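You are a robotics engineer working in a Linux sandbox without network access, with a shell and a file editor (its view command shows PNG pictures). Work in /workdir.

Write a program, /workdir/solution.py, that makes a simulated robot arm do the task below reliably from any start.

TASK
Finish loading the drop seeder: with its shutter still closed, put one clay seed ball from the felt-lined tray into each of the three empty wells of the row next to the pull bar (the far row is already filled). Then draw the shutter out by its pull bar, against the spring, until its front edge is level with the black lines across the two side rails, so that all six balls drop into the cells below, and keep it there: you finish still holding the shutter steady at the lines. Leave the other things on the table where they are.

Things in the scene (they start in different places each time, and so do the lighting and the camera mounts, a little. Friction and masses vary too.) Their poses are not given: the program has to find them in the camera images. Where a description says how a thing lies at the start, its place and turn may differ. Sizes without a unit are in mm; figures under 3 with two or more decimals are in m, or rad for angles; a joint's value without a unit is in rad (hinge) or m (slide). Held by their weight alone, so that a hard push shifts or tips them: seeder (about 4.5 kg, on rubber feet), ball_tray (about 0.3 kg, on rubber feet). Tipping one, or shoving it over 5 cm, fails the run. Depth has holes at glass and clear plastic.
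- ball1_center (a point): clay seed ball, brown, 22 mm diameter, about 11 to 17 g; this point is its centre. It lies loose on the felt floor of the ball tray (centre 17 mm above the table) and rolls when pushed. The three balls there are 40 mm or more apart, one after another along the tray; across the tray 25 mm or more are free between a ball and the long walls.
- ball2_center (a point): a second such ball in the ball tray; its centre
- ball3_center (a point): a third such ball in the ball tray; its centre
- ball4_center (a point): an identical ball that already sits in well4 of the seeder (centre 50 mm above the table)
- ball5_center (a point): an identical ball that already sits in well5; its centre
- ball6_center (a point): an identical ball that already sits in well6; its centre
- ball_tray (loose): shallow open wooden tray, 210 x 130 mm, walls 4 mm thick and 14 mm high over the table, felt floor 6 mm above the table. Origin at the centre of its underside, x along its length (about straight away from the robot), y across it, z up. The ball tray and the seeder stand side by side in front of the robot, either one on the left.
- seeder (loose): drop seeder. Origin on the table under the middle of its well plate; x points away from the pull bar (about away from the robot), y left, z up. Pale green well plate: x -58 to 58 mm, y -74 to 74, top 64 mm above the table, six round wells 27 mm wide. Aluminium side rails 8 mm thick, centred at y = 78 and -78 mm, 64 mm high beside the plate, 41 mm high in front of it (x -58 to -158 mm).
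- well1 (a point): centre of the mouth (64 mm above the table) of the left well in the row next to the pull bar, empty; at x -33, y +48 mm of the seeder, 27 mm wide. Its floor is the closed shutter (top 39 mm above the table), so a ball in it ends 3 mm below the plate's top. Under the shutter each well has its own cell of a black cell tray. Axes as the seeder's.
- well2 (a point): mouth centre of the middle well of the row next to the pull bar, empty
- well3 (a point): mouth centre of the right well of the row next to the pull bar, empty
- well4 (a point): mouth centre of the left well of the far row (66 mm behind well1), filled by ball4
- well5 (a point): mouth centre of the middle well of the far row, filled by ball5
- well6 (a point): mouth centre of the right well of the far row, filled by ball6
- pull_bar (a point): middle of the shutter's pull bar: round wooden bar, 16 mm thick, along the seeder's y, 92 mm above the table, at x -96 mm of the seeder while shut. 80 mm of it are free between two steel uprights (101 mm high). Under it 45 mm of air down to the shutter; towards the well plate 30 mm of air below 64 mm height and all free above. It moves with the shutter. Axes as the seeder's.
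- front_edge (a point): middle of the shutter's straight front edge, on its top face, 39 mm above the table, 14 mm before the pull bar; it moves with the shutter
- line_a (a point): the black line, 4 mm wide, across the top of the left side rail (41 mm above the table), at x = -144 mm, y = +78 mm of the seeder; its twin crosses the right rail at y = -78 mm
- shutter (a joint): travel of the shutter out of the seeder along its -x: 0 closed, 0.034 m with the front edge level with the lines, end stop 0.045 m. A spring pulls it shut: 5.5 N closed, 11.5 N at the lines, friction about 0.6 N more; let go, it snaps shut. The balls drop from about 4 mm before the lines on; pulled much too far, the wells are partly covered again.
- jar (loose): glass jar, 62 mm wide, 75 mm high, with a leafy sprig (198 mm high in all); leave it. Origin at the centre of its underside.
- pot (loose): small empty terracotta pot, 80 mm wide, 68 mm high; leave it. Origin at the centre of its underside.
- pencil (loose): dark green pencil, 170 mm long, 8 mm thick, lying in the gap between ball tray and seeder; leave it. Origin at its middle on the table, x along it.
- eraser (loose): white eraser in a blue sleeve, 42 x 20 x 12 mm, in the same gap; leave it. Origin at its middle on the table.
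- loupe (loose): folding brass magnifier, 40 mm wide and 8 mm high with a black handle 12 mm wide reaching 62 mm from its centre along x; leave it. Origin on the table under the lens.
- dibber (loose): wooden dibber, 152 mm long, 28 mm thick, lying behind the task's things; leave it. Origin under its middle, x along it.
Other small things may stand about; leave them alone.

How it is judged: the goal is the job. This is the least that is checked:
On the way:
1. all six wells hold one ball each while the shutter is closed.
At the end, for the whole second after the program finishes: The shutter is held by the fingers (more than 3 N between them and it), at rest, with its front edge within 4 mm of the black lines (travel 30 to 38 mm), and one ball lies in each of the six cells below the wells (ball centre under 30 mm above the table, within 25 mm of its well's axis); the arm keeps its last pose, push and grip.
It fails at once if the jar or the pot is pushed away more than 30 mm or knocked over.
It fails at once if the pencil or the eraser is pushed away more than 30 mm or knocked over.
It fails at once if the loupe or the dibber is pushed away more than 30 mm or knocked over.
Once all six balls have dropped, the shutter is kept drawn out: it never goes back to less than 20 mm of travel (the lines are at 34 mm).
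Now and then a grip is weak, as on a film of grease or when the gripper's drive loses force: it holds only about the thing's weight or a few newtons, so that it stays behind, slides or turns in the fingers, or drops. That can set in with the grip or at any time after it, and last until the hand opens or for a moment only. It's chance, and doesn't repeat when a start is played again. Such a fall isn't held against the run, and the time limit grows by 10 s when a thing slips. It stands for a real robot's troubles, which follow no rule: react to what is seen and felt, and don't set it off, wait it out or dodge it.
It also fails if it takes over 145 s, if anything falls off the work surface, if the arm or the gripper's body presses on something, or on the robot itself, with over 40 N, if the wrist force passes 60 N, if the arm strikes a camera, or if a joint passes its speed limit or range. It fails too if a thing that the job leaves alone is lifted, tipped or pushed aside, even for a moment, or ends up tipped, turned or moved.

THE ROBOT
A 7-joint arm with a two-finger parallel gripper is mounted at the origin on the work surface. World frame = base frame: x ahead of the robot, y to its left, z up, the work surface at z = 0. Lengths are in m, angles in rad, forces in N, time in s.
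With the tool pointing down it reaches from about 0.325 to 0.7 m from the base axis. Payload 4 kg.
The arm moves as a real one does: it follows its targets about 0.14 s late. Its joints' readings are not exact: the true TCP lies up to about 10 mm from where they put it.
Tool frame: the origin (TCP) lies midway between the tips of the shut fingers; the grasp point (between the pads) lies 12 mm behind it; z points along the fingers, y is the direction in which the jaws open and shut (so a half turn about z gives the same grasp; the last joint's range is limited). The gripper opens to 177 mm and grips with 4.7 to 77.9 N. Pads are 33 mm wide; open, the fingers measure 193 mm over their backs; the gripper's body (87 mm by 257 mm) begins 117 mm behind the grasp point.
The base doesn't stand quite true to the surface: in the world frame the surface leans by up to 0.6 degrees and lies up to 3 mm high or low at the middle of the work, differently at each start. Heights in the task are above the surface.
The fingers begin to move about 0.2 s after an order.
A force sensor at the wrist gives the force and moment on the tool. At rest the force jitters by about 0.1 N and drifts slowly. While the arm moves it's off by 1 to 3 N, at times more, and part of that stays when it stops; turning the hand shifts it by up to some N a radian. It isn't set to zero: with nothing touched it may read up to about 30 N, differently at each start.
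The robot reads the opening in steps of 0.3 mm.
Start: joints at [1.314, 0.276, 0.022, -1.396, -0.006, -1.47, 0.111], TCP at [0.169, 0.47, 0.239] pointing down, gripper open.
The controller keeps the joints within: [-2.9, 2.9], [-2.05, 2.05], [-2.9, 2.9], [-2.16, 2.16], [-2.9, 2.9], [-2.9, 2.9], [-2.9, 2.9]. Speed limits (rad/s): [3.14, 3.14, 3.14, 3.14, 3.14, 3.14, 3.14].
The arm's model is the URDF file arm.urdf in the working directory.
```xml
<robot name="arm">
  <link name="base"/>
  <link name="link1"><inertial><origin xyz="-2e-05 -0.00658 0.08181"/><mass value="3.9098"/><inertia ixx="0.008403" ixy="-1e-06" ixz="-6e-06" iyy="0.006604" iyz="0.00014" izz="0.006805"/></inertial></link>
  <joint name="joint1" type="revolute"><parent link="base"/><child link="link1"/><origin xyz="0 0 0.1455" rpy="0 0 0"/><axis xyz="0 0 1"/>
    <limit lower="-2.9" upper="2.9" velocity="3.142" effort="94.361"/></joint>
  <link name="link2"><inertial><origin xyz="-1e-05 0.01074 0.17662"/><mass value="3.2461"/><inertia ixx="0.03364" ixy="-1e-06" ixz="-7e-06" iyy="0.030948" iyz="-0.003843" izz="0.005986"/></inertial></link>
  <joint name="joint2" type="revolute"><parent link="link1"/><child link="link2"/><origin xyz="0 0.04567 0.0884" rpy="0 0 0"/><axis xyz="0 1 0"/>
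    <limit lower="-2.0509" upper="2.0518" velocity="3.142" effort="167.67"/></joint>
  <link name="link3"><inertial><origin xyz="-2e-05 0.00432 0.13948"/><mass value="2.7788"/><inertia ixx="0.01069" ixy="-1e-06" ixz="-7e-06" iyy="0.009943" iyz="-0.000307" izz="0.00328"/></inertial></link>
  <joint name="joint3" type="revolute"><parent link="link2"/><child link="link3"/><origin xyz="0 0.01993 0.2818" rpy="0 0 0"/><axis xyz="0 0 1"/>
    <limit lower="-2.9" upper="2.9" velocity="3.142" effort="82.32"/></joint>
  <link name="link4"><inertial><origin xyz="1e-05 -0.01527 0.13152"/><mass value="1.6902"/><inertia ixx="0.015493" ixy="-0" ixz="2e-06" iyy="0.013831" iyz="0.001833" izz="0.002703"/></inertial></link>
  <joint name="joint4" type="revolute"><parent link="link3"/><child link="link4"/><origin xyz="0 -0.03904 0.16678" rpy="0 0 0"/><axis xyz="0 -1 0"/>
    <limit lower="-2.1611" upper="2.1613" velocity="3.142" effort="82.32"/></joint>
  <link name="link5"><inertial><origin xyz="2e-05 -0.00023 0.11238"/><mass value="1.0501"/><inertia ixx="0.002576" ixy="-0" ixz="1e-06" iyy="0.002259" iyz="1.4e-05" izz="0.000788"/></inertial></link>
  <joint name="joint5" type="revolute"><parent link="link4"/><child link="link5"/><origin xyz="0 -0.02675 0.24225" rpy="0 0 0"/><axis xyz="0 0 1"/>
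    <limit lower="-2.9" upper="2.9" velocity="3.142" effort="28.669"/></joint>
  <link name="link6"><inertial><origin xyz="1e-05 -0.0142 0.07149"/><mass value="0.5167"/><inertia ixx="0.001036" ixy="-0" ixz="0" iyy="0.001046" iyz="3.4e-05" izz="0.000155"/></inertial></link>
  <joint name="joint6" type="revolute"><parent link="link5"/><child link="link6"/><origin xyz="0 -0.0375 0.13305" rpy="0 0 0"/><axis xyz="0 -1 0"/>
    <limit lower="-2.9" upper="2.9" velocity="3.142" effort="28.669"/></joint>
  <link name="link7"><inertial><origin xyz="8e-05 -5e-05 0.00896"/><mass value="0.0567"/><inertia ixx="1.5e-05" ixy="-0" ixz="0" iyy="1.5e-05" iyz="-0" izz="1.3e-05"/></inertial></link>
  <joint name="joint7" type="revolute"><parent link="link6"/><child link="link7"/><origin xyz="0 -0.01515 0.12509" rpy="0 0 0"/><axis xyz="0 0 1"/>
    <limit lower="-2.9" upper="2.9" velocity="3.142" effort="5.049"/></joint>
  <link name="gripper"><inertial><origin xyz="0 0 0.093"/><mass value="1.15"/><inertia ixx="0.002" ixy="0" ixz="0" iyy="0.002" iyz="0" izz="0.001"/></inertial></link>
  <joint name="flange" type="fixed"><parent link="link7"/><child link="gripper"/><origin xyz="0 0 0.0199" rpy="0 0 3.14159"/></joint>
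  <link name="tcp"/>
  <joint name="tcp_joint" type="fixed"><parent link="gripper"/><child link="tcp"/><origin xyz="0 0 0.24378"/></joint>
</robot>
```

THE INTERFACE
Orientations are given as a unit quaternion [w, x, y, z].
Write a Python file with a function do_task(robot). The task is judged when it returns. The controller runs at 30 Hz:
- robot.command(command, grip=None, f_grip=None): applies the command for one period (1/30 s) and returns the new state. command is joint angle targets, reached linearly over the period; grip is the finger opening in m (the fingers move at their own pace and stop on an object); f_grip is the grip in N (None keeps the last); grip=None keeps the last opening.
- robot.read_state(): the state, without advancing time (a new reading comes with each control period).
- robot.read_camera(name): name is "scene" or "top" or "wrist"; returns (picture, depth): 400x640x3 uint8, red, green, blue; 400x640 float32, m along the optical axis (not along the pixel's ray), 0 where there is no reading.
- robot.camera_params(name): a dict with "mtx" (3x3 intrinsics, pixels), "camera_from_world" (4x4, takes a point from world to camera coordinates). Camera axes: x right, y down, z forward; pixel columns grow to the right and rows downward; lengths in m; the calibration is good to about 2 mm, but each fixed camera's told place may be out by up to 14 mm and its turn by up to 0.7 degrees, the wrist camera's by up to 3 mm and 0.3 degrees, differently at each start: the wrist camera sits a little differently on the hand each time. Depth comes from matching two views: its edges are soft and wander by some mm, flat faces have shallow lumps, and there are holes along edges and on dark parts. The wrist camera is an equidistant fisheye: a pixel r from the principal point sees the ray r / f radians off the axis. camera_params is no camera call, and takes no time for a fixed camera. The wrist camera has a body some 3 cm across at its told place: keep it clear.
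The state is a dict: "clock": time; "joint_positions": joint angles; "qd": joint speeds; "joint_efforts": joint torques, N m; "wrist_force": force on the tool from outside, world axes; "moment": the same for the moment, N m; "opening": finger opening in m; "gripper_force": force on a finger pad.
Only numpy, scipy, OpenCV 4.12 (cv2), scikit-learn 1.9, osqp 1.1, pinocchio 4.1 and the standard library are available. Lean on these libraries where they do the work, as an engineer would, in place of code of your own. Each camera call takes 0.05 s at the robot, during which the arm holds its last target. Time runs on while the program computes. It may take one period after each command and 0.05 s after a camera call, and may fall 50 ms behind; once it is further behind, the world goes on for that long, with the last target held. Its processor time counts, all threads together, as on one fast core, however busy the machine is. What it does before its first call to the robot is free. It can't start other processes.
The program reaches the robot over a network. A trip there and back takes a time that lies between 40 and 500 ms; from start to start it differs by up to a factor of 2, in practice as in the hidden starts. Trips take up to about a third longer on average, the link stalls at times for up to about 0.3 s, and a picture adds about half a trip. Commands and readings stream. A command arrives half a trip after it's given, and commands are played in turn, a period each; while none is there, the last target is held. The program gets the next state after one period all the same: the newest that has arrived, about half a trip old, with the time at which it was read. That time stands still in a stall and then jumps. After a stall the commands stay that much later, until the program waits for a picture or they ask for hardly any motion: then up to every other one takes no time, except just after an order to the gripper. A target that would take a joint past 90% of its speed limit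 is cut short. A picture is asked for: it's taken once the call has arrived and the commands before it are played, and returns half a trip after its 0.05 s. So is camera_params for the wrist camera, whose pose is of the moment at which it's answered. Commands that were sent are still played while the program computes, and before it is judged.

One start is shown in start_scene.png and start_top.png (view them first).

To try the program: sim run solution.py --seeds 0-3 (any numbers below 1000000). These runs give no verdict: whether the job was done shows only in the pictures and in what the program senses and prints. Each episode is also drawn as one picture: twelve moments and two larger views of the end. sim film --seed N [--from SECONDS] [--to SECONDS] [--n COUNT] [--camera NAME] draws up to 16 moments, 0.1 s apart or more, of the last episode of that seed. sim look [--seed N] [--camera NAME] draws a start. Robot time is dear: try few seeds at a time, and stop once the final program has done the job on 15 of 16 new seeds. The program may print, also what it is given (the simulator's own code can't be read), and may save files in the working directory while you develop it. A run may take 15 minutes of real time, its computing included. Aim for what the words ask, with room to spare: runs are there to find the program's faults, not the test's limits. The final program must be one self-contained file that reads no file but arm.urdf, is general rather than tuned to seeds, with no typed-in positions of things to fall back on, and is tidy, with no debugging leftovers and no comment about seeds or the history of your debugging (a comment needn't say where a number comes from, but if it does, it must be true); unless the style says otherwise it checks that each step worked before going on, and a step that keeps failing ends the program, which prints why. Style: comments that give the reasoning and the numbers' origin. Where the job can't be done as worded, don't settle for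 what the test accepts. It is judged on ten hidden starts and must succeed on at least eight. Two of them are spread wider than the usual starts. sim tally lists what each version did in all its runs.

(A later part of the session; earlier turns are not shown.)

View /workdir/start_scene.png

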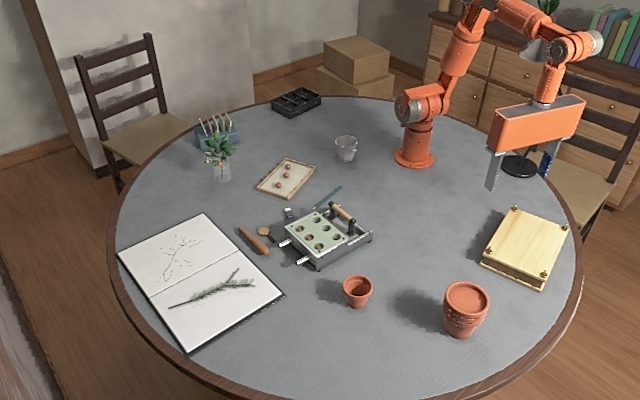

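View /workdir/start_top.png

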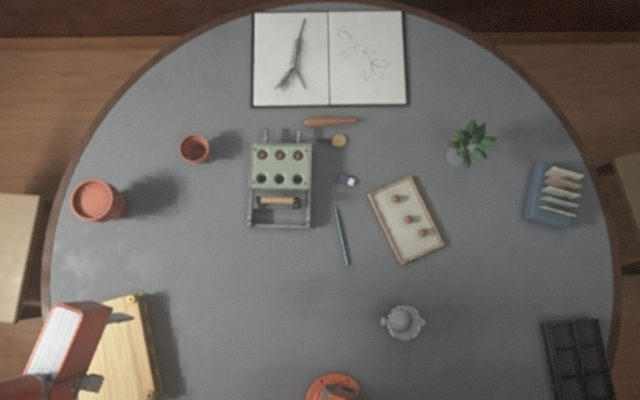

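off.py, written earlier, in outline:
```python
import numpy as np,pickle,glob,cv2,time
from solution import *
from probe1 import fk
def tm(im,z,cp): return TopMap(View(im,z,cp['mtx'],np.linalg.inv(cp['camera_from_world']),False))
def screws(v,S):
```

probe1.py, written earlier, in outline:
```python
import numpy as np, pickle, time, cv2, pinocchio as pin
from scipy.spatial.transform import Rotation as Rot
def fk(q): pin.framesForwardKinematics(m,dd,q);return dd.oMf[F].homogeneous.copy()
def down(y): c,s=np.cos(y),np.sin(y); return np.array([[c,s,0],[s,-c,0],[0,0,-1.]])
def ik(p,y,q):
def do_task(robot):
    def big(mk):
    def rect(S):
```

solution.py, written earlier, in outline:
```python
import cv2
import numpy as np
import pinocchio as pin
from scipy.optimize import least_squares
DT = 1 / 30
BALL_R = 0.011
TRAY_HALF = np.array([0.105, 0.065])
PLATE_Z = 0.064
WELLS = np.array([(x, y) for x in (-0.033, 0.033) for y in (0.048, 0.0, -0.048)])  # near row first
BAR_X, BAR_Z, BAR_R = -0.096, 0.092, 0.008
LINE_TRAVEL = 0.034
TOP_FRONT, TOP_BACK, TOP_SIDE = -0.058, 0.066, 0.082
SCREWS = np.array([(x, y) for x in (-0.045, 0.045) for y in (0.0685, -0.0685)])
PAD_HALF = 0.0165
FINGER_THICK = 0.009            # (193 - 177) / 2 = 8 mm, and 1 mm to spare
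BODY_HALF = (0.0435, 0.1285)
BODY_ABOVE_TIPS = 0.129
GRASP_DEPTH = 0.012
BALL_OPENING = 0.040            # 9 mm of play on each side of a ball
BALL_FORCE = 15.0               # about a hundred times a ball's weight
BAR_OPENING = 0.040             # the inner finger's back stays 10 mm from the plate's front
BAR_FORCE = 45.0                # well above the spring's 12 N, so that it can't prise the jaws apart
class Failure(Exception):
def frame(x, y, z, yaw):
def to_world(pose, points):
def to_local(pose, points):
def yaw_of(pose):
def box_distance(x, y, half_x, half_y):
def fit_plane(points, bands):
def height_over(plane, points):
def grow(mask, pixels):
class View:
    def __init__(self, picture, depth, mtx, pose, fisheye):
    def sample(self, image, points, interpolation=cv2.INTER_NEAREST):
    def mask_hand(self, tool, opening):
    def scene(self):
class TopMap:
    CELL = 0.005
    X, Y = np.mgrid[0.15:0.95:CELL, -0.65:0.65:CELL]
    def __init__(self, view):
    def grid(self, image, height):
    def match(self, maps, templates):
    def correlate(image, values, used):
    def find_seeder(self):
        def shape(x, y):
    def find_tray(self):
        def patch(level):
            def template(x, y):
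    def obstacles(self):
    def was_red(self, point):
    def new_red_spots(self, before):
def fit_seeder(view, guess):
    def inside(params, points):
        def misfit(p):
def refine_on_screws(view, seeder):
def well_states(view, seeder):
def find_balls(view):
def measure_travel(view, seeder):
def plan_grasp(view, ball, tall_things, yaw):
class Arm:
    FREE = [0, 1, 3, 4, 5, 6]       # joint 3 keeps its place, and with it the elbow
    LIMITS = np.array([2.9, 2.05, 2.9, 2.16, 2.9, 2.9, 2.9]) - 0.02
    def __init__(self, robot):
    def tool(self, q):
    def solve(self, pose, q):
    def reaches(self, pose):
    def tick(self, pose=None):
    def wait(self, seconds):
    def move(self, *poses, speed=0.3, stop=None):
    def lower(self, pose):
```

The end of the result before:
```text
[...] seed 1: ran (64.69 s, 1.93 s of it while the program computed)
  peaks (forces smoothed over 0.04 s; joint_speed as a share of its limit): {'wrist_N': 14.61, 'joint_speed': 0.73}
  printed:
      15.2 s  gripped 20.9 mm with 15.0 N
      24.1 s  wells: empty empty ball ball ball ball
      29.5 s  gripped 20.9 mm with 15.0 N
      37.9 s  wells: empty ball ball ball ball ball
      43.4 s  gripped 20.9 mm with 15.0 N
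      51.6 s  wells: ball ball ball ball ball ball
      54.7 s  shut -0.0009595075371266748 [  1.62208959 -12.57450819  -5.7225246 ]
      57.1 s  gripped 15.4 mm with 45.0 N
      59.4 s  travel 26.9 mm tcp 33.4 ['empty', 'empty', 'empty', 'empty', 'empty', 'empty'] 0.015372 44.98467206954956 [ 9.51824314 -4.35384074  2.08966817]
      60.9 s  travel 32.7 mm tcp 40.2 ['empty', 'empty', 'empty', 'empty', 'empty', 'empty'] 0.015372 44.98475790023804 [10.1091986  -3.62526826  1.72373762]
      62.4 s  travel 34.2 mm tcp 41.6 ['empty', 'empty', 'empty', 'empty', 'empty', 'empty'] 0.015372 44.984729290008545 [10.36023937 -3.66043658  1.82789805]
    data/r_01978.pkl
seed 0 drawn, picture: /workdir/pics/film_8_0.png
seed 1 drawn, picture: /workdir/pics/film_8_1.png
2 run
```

```bash
cd /workdir; cat > an4.py <<'E'
import numpy as np,pickle,sys,cv2
from solution import *
from off import screws
np.set_printoptions(precision=1,suppress=True,linewidth=200)
def mk(s):
    v=View(*s['a'],**s['k'])
    if 'hand' in s: v.mask_hand(*s['hand'])
    return v
def seeder0(d):
    S=TopMap(mk(d['shots'][0])).find_seeder();return fit_seeder(mk(d['shots'][2]),S)
def rect(v,im,S,z,x0=-.17,x1=.07,st=.0004):
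    gy,gx=np.mgrid[.095:-.095:-st,x0:x1:st];G=to_world(S,np.dstack([gx,gy,gx*0+z]))
    o=np.dstack([v.sample(im[...,i],G,cv2.INTER_CUBIC) for i in(2,1,0)]).clip(0,255).astype('u1').copy()
    return o
if __name__=='__main__':
  rows=[]
  for fn in sys.argv[1:]:
    d=pickle.load(open(fn,'rb'));S0=seeder0(d)
    for s in d['shots'][-4:]:
        v=mk(s);S=fit_seeder(v,S0);print(s['t'],S[:3,3]*1000,screws(v,S).ravel(),measure_travel(v,S))
    im=s['a'][0];o=rect(v,im,S,.040);x=int((-.144+.17)/.0004);o[::8,x]=(0,0,255)
    rows.append(np.hstack([cv2.resize(im[100:338,170:490,::-1],(640,o.shape[0]),interpolation=cv2.INTER_CUBIC),o]))
  cv2.imwrite('m.png',np.vstack(rows))
E
python3 an4.py data/r_06954.pkl data/r_01978.pkl
```

View /workdir/m.png

View /workdir/pics/film_8_0.png

```text
48.5083 [504.2 294.9   7. ] [-45.2  68.7 -45.2 -68.7  45.1  68.8  45.2 -68.8] 5.9411221867047836e-05
51.4583 [506.1 290.9   6.3] [-45.3  68.7   nan   nan  45.1  68.7  45.3 -68.9] 0.0006330374090038199
55.8167 [506.  292.    6.6] [-45.1  68.5   nan   nan  45.3  68.5   nan   nan] 0.026210962264652846
57.1083 [506.  292.1   6.7] [-45.   68.5   nan   nan  45.6  68.5   nan   nan] 0.03317574636828036
54.7 [ 575.2 -139.     2. ] [  nan   nan -44.4 -68.7  45.1  68.5  44.2 -68.2] -0.0009486415319871488
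59.4333 [ 574.4 -138.9    1.4] [  nan   nan -44.4 -68.5   nan   nan  44.4 -68.4] 0.026902648211692415
60.9 [ 574.  -139.1    1.4] [  nan   nan -44.2 -68.5   nan   nan  44.2 -68.5] 0.03273521807751223
62.3583 [ 574.3 -139.     1.4] [  nan   nan -44.2 -68.5   nan   nan  44.2 -68.5] 0.034193270199134984
```

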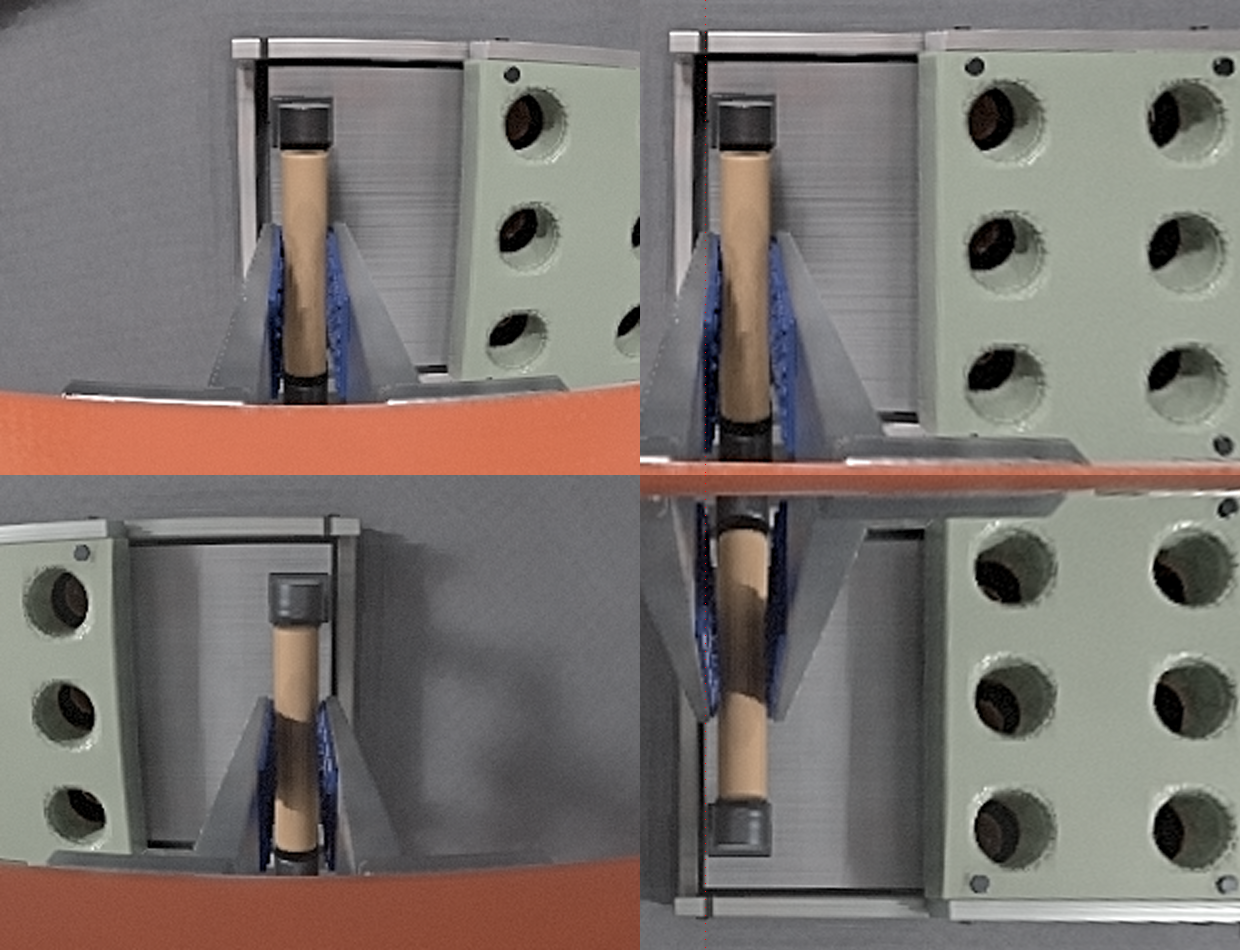

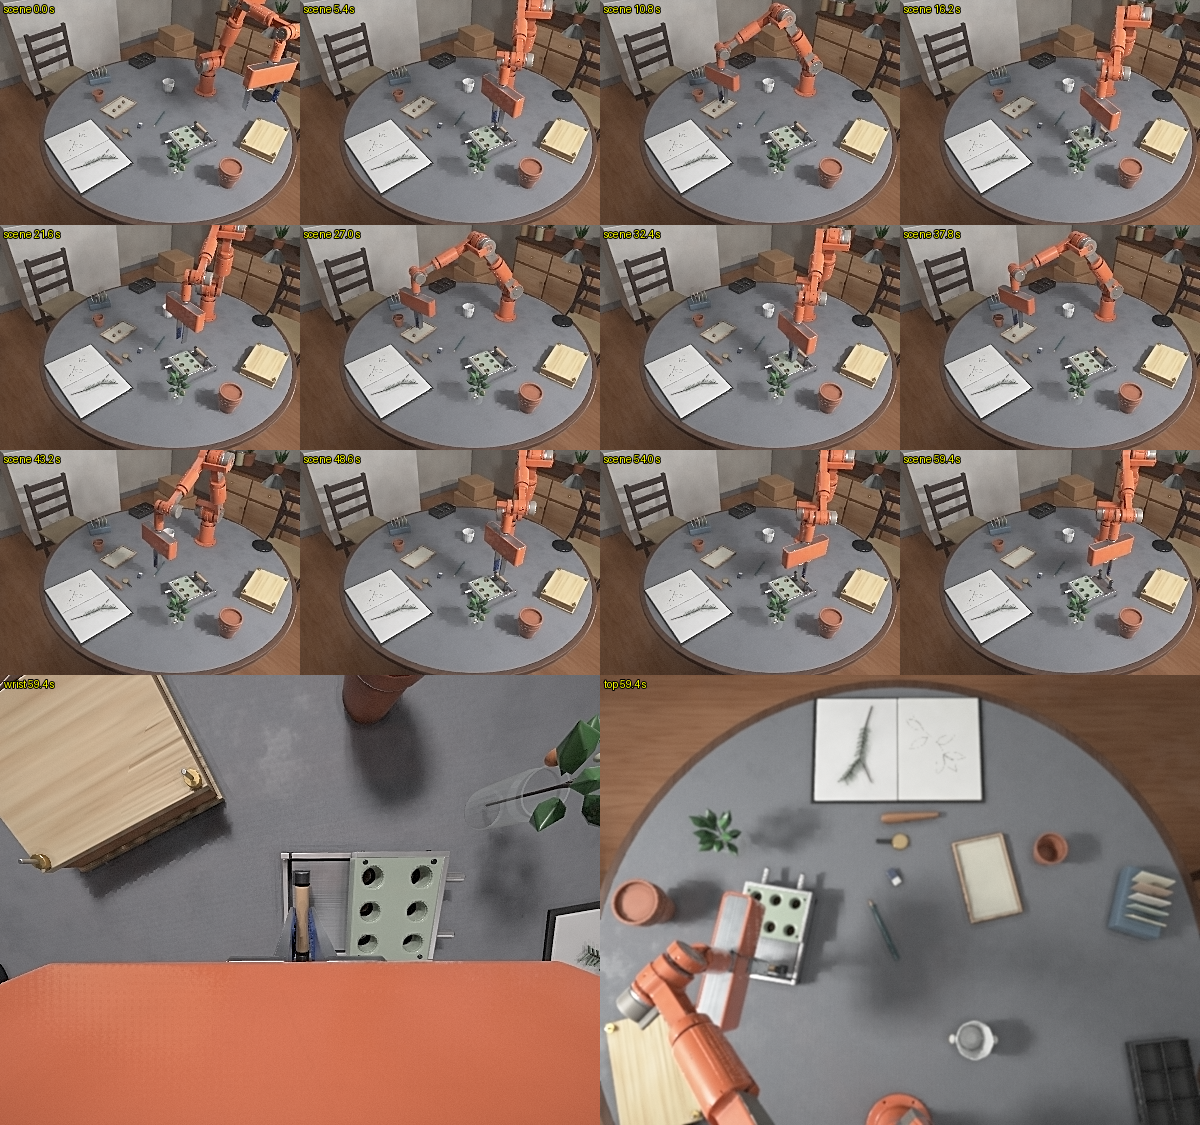

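```bash
cd /workdir; cat > an5.py <<'E'
import numpy as np,pickle,sys
from probe1 import fk
np.set_printoptions(precision=1,suppress=True,linewidth=200)
d=pickle.load(open(sys.argv[1],'rb'));t0,t1,k=float(sys.argv[2]),float(sys.argv[3]),int(sys.argv[4]);f0=d['log'][0][3]['wrist_force']
for c,g,f,s in d['log'][::k]:
    if t0<s['clock']<t1: print('%.2f'%s['clock'],fk(c)[:3,3]*1000,fk(s['joint_positions'])[:3,3]*1000,g,f,'%.1f %.1f'%(s['opening']*1000,s['gripper_force']),s['wrist_force']-f0)
E
python3 an5.py data/r_01978.pkl 54.5 70 3; python3 an5.py data/r_01978.pkl 12.5 24 5
```

```text
54.83 [ 507.2 -209.7  128.1] [ 507.2 -209.8  128.1] 0.04 15.0 40.1 0.0 [-0.4 -0.2  0. ]
54.94 [ 506.7 -208.4  128.1] [ 507.2 -209.8  128.1] 0.04 15.0 40.1 0.0 [-0.3  0.   0.1]
55.03 [ 505.9 -206.5  128. ] [ 507.2 -209.8  128.1] 0.04 15.0 40.1 0.0 [-0.2 -0.1  0.1]
55.14 [ 505.8 -206.2  120.6] [ 507.2 -209.8  128.1] 0.04 15.0 40.1 0.0 [-0.3  0.2  0.1]
55.23 [ 505.8 -206.2  107. ] [ 507.2 -209.8  128.1] 0.04 15.0 40.1 0.0 [-0.5 -0.  -0.1]
55.34 [ 505.8 -206.2  103.1] [ 507.2 -209.8  128.1] 0.04 15.0 40.1 0.0 [-0.3  0.1  0.2]
55.44 [ 505.8 -206.2  102.6] [ 506.9 -209.7  128. ] 0.04 15.0 40.1 0.0 [-0.5 -0.   0.4]
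55.53 [ 505.8 -206.2   99.9] [ 506.1 -209.2  128.1] 0.04 15.0 40.1 0.0 [-0.2 -0.2  0.1]
55.63 [ 505.8 -206.2   95. ] [ 506.  -208.1  127. ] 0.04 15.0 40.1 0.0 [-0.4  0.2  0.8]
55.73 [ 505.8 -206.2   89.5] [ 506.2 -207.3  121.8] 0.04 15.0 40.1 0.0 [-0.8 -0.1  1.4]
55.84 [ 505.8 -206.2   85.2] [ 505.6 -206.5  111.2] 0.04 15.0 40.1 0.0 [-0.4 -0.3 -0.4]
55.94 [ 505.8 -206.2   83.3] [ 505.6 -206.3  106.2] 0.04 15.0 40.1 0.0 [-0.4  0.3 -0.1]
56.04 [ 505.8 -206.2   83.1] [ 506.  -206.2  103.5] 0.04 15.0 40.1 0.0 [-0.6  0.3  0.7]
56.12 [ 505.8 -206.2   83.1] [ 506.1 -206.1  100.7] 0.0 45.0 40.1 0.0 [-0.2  0.   0.4]
56.24 [ 505.8 -206.2   83.1] [ 506.  -206.    95.2] 0.0 45.0 40.1 0.0 [-0.2 -0.5  0.4]
56.34 [ 505.8 -206.2   83.1] [ 505.9 -205.9   90. ] 0.0 45.0 40.1 0.0 [-0.7 -0.2  0.1]
56.43 [ 505.8 -206.2   83.1] [ 505.7 -206.    86.3] 0.0 45.0 40.1 0.0 [-0.3 -0.3 -0. ]
56.52 [ 505.8 -206.2   83.1] [ 505.7 -206.1   84.3] 0.0 45.0 40.1 0.0 [-0.2 -0.2 -0.1]
56.63 [ 505.8 -206.2   83.1] [ 505.8 -206.2   83.5] 0.0 45.0 40.1 0.0 [-0.3 -0.1  0.1]
56.73 [ 505.8 -206.2   83.1] [ 505.9 -206.3   83.3] 0.0 45.0 39.3 0.0 [-0.3 -0.1  0.2]
56.84 [ 505.8 -206.2   83.1] [ 505.9 -206.3   83.2] 0.0 45.0 23.2 0.0 [-0.4 -0.   0.1]
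56.93 [ 505.8 -206.2   83.1] [ 508.1 -204.2   83.2] 0.0 45.0 15.4 45.0 [ 3.4  2.6 -1.3]
57.04 [ 505.8 -206.2   83.1] [ 508.1 -204.2   83.2] 0.0 45.0 15.4 45.0 [ 3.   1.1 -1.2]
57.14 [ 505.8 -206.2   83.1] [ 508.1 -204.2   83.2] 0.0 45.0 15.4 45.0 [ 2.9  1.7 -1. ]
57.23 [ 505.4 -206.6   83.1] [ 508.1 -204.3   83.2] 0.0 45.0 15.4 45.0 [ 3.5  3.9 -0.9]
57.32 [ 504.4 -207.6   83.2] [ 508.1 -204.3   83.2] 0.0 45.0 15.4 45.0 [ 4.   4.2 -1.1]
57.43 [ 502.6 -209.4   83.2] [ 508.1 -204.3   83.2] 0.0 45.0 15.4 45.0 [ 3.9  4.3 -0.9]
57.54 [ 500.  -211.9   83.2] [ 508.1 -204.3   83.2] 0.0 45.0 15.4 45.0 [ 3.8  4.3 -0.7]
57.63 [ 496.9 -214.8   83.3] [ 508.1 -204.3   83.2] 0.0 45.0 15.4 45.0 [ 3.7  4.3 -0.7]
57.72 [ 493.6 -218.1   83.3] [ 508.  -204.4   83.2] 0.0 45.0 15.4 45.0 [ 3.8  4.5 -0.4]
57.84 [ 490.3 -221.2   83.4] [ 507.7 -204.7   83.2] 0.0 45.0 15.4 45.0 [3.6 5.1 2. ]
57.92 [ 487.4 -224.1   83.4] [ 507.1 -205.3   83.1] 0.0 45.0 15.4 45.0 [2.8 6.3 6.2]
58.04 [ 485.1 -226.3   83.5] [ 505.3 -207.    83. ] 0.0 45.0 15.4 45.0 [ 2.7  7.  10.8]
58.13 [ 483.5 -227.9   83.5] [ 503.  -209.2   83. ] 0.0 45.0 15.4 45.0 [4.4 5.6 9.6]
58.23 [ 482.7 -228.6   83.5] [ 500.4 -211.7   83.1] 0.0 45.0 15.4 45.0 [4.7 6.7 8.9]
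58.33 [ 482.5 -228.8   83.5] [ 497.3 -214.6   83.1] 0.0 45.0 15.4 45.0 [5.8 7.4 8.9]
58.42 [ 482.5 -228.8   83.5] [ 494.7 -217.1   83.1] 0.0 45.0 15.4 45.0 [6.1 7.1 8.9]
58.53 [ 482.5 -228.8   83.5] [ 491.8 -219.9   83.1] 0.0 45.0 15.4 45.0 [6.5 7.7 8.6]
58.64 [ 482.5 -228.8   83.5] [ 489.6 -222.1   83.1] 0.0 45.0 15.4 45.0 [6.9 7.5 7.7]
59.59 [ 482.1 -229.2   83.5] [ 487.1 -224.4   83.1] 0.0 45.0 15.4 45.0 [7.5 8.1 8. ]
59.71 [ 479.4 -231.8   83.6] [ 487.1 -224.4   83.1] 0.0 45.0 15.4 45.0 [7.5 8.1 8.1]
59.81 [ 477.5 -233.7   83.6] [ 487.1 -224.4   83.1] 0.0 45.0 15.4 45.0 [7.5 8.1 8. ]
59.90 [ 477.4 -233.8   83.6] [ 487.1 -224.4   83.1] 0.0 45.0 15.4 45.0 [7.4 8.2 7.9]
60.01 [ 477.4 -233.8   83.6] [ 487.1 -224.4   83.1] 0.0 45.0 15.4 45.0 [7.3 8.2 7.9]
60.08 [ 477.4 -233.8   83.6] [ 487.1 -224.4   83.1] 0.0 45.0 15.4 45.0 [7.5 8.2 7.9]
61.07 [ 477.3 -233.8   83.6] [ 482.7 -228.7   83.1] 0.0 45.0 15.4 45.0 [8.1 8.9 7.6]
61.17 [ 476.9 -234.3   83.6] [ 482.7 -228.7   83.1] 0.0 45.0 15.4 45.0 [8.3 8.8 7.6]
61.27 [ 476.5 -234.6   83.6] [ 482.7 -228.7   83.1] 0.0 45.0 15.4 45.0 [8.2 8.7 7.7]
61.37 [ 476.5 -234.6   83.6] [ 482.7 -228.7   83.1] 0.0 45.0 15.4 45.0 [8.  8.7 7.7]
61.47 [ 476.5 -234.6   83.6] [ 482.7 -228.7   83.1] 0.0 45.0 15.4 45.0 [8.2 8.8 7.7]
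61.57 [ 476.5 -234.6   83.6] [ 482.7 -228.7   83.1] 0.0 45.0 15.4 45.0 [8.2 8.6 7.5]
62.48 [ 476.5 -234.6   83.6] [ 481.8 -229.5   83.2] 0.0 45.0 15.4 45.0 [8.4 9.1 7.6]
62.58 [ 476.5 -234.6   83.6] [ 481.8 -229.5   83.2] 0.0 45.0 15.4 45.0 [8.4 9.2 7.9]
62.67 [ 476.5 -234.6   83.6] [ 481.8 -229.5   83.2] 0.0 45.0 15.4 45.0 [8.4 9.  7.8]
62.77 [ 476.5 -234.6   83.6] [ 481.8 -229.5   83.2] 0.0 45.0 15.4 45.0 [8.4 9.1 7.7]
62.88 [ 476.5 -234.6   83.6] [ 481.8 -229.5   83.2] 0.0 45.0 15.4 45.0 [8.3 8.9 7.7]
13.03 [587.2 205.1  70. ] [581.2 199.7  70.1] 0.04 15.0 40.1 0.0 [ 0.1 -0.3  0.2]
13.20 [608. 226.  70.] [581.2 199.7  70.1] 0.04 15.0 40.1 0.0 [-0.1 -0.3  0.1]
13.35 [612.6 230.5  57.1] [581.3 199.4  70.1] 0.04 15.0 40.1 0.0 [ 0.2 -0.1  0.1]
13.53 [612.6 230.5  34.4] [581.2 199.2  70.5] 0.04 15.0 40.1 0.0 [-0.1 -0.2 -1. ]
13.69 [612.6 230.5  33.1] [596.4 209.5  72.2] 0.04 15.0 40.1 0.0 [ 0.4 -1.  -0.4]
13.87 [612.6 230.5  27.3] [610.5 227.   68. ] 0.04 15.0 40.1 0.0 [1.4 1.2 1.2]
14.02 [612.6 230.5  18.3] [612.7 229.7  50.8] 0.04 15.0 40.1 0.0 [ 0.2 -0.5 -0.4]
14.19 [612.6 230.5  13.8] [613.  230.3  36.4] 0.04 15.0 40.1 0.0 [ 0.4 -0.4  0.3]
14.35 [612.6 230.5  13.6] [613.2 230.6  32.4] 0.0 15.0 40.1 0.0 [-0.  -0.3  0.4]
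14.53 [612.6 230.5  13.6] [612.8 230.5  23.9] 0.0 15.0 40.1 0.0 [-0.2  0.1 -0.1]
14.70 [612.6 230.5  13.6] [612.5 230.4  16.5] 0.0 15.0 40.1 0.0 [ 0.4 -0.2 -0.2]
14.85 [612.6 230.5  13.6] [612.6 230.4  14.1] 0.0 15.0 40.1 0.0 [-0.1 -0.1  0.2]
15.03 [612.6 230.5  13.6] [612.7 230.5  13.8] 0.0 15.0 29.0 0.0 [-0.  -0.2  0.1]
15.19 [612.6 230.5  13.6] [612.6 230.5  13.7] 0.0 15.0 20.9 15.0 [-0.1 -0.2  0.1]
15.35 [612.6 230.5  15.3] [612.6 230.5  13.7] 0.0 15.0 20.9 15.0 [ 0.1 -0.1  0.4]
15.53 [612.6 230.5  30.5] [612.6 230.5  13.7] 0.0 15.0 20.9 15.0 [ 0.  -0.1  0.4]
15.69 [612.6 230.5  43. ] [612.6 230.5  13.7] 0.0 15.0 20.9 15.0 [ 0.2 -0.2  0.5]
15.85 [612.6 230.5  45. ] [612.6 230.5  13.7] 0.0 15.0 20.9 15.0 [ 0.1 -0.1  0.7]
16.03 [612.6 230.5  70.3] [609.6 228.9  15.2] 0.0 15.0 20.9 15.0 [-0.6 -0.5 -1.8]
16.19 [612.5 230.2  88.8] [611.1 229.4  31.6] 0.0 15.0 20.9 15.0 [-0.2 -0.2  0.1]
16.35 [611.  225.7  88.9] [613.3 230.2  41.3] 0.0 15.0 20.9 15.0 [ 0.  -0.3  0.1]
16.52 [606.8 212.3  88.9] [612.1 229.8  51.1] 0.0 15.0 20.9 15.0 [-0.4 -0.3 -1.9]
16.69 [599.2 188.6  89. ] [613.6 230.3  77. ] 0.0 15.0 20.9 15.0 [ 0.7 -0.3  1. ]
16.86 [588.6 155.3  89.1] [612.3 230.1  87.4] 0.0 15.0 20.9 15.0 [ 0.  -0.  -0.6]
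17.03 [575.7 114.7  89.2] [610.  223.5  89.8] 0.0 15.0 20.9 15.0 [0.3 0.2 0. ]
17.19 [561.6  70.5  89.3] [605.  207.6  89.3] 0.0 15.0 20.9 15.0 [ 0.2  0.9 -1.1]
17.35 [547.7  26.8  89.4] [597.5 182.9  89.5] 0.0 15.0 20.9 15.0 [ 0.1 -0.1 -1. ]
17.52 [535.2 -12.3  89.5] [586.3 146.5  89.9] 0.0 15.0 20.9 15.0 [ 0.5  0.4 -0. ]
17.68 [525.2 -43.5  89.6] [574.7 109.4  90.2] 0.0 15.0 20.9 15.0 [-0.2 -0.1 -0.2]
17.87 [518.5 -64.7  89.7] [558.8  58.9  90.5] 0.0 15.0 20.9 15.0 [ 1.  -0.1  0.3]
18.03 [515.1 -75.9  89.7] [545.3  16.   90.7] 0.0 15.0 20.9 15.0 [ 0.1  0.4 -0.2]
18.19 [520.3 -89.4  89.7] [533.5 -20.6  90.8] 0.0 15.0 20.9 15.0 [0.5 0.1 0.5]
18.37 [ 538.2 -119.8   89.9] [522.5 -50.8  90.8] 0.0 15.0 20.9 15.0 [ 0.3 -1.  -0.3]
18.51 [ 561.5 -159.4   90.1] [517.8 -66.3  90.4] 0.0 15.0 20.9 15.0 [-0.4 -0.4 -0. ]
18.69 [ 579.5 -190.    90.2] [515.4 -78.1  90.1] 0.0 15.0 20.9 15.0 [ 0.2 -0.4 -0.4]
18.85 [ 585.9 -200.8   90.3] [524.4 -92.7  91. ] 0.0 15.0 20.9 15.0 [-0.1  0.8  0.3]
19.03 [ 586.  -201.    90.3] [ 545.6 -127.9   91. ] 0.0 15.0 20.9 15.0 [-0.6  0.2  0.3]
19.19 [ 586.  -201.    90.3] [ 566.6 -163.3   90.9] 0.0 15.0 20.9 15.0 [-0.3 -0.8 -0.4]
20.19 [ 586.  -200.3   90.3] [ 586.3 -200.6   90.3] 0.0 15.0 20.9 15.0 [-0.2 -0.2 -0.3]
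20.37 [ 585.8 -199.3   90.3] [ 586.2 -200.6   90.3] 0.0 15.0 20.9 15.0 [-0.1 -0.3 -0.2]
20.54 [ 585.8 -199.3   90.2] [ 586.2 -200.6   90.3] 0.0 15.0 20.9 15.0 [-0.1 -0.1 -0.2]
20.70 [ 585.8 -199.3   89.6] [ 586.1 -200.9   90.3] 0.0 15.0 20.9 15.0 [-0.1 -0.2 -0. ]
20.85 [ 585.8 -199.3   83.8] [ 586.1 -200.9   90.3] 0.0 15.0 20.9 15.0 [-0.2 -0.3 -0.1]
21.04 [ 585.8 -199.3   74.9] [ 586.2 -200.5   90.3] 0.0 15.0 20.9 15.0 [-0.3 -0.3  0. ]
21.21 [ 585.8 -199.3   70.3] [ 585.6 -199.7   89.7] 0.0 15.0 20.9 15.0 [-0.  -0.2 -0. ]
21.36 [ 585.8 -199.3   70.2] [ 585.9 -199.4   88.4] 0.04 15.0 20.9 15.0 [-0.  -0.2 -0.1]
21.54 [ 585.8 -199.3   70.2] [ 586.2 -199.4   82.2] 0.04 15.0 20.9 15.0 [-0.1 -0.1 -0.1]
21.70 [ 585.8 -199.3   70.2] [ 585.9 -199.2   74.3] 0.04 15.0 20.9 15.0 [-0.  -0.2 -0. ]
21.87 [ 585.8 -199.3   70.2] [ 585.8 -199.2   70.9] 0.04 15.0 20.9 15.0 [-0.1 -0.4  0.1]
22.02 [ 585.8 -199.3   70.2] [ 585.9 -199.3   70.4] 0.04 15.0 23.2 0.0 [-0.2 -0.1  0.1]
22.21 [ 585.8 -199.3   70.3] [ 585.9 -199.3   70.3] 0.04 15.0 39.3 0.0 [ 0.  -0.1  0. ]
22.38 [ 585.8 -199.3   90.2] [ 585.9 -199.3   70.2] 0.04 15.0 40.1 0.0 [-0.1 -0.4  0.1]
22.53 [ 585.3 -199.2  119. ] [ 585.9 -199.2   70.2] 0.04 15.0 40.1 0.0 [-0.1 -0.1  0.1]
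22.71 [ 564.  -195.6  129.3] [ 585.9 -199.2   70.2] 0.04 15.0 40.1 0.0 [ 0.  -0.1  0. ]
22.88 [ 532.5 -190.2  140.7] [ 582.9 -198.6   72.2] 0.04 15.0 40.1 0.0 [-0.1  0.  -2. ]
23.03 [ 527.2 -189.3  142.7] [ 583.4 -199.1   97.1] 0.04 15.0 40.1 0.0 [0.3 0.  0.2]
23.20 [ 527.2 -189.3  142.7] [ 580.  -198.5  118.6] 0.04 15.0 40.1 0.0 [ 2.5 -0.5  0.6]
```

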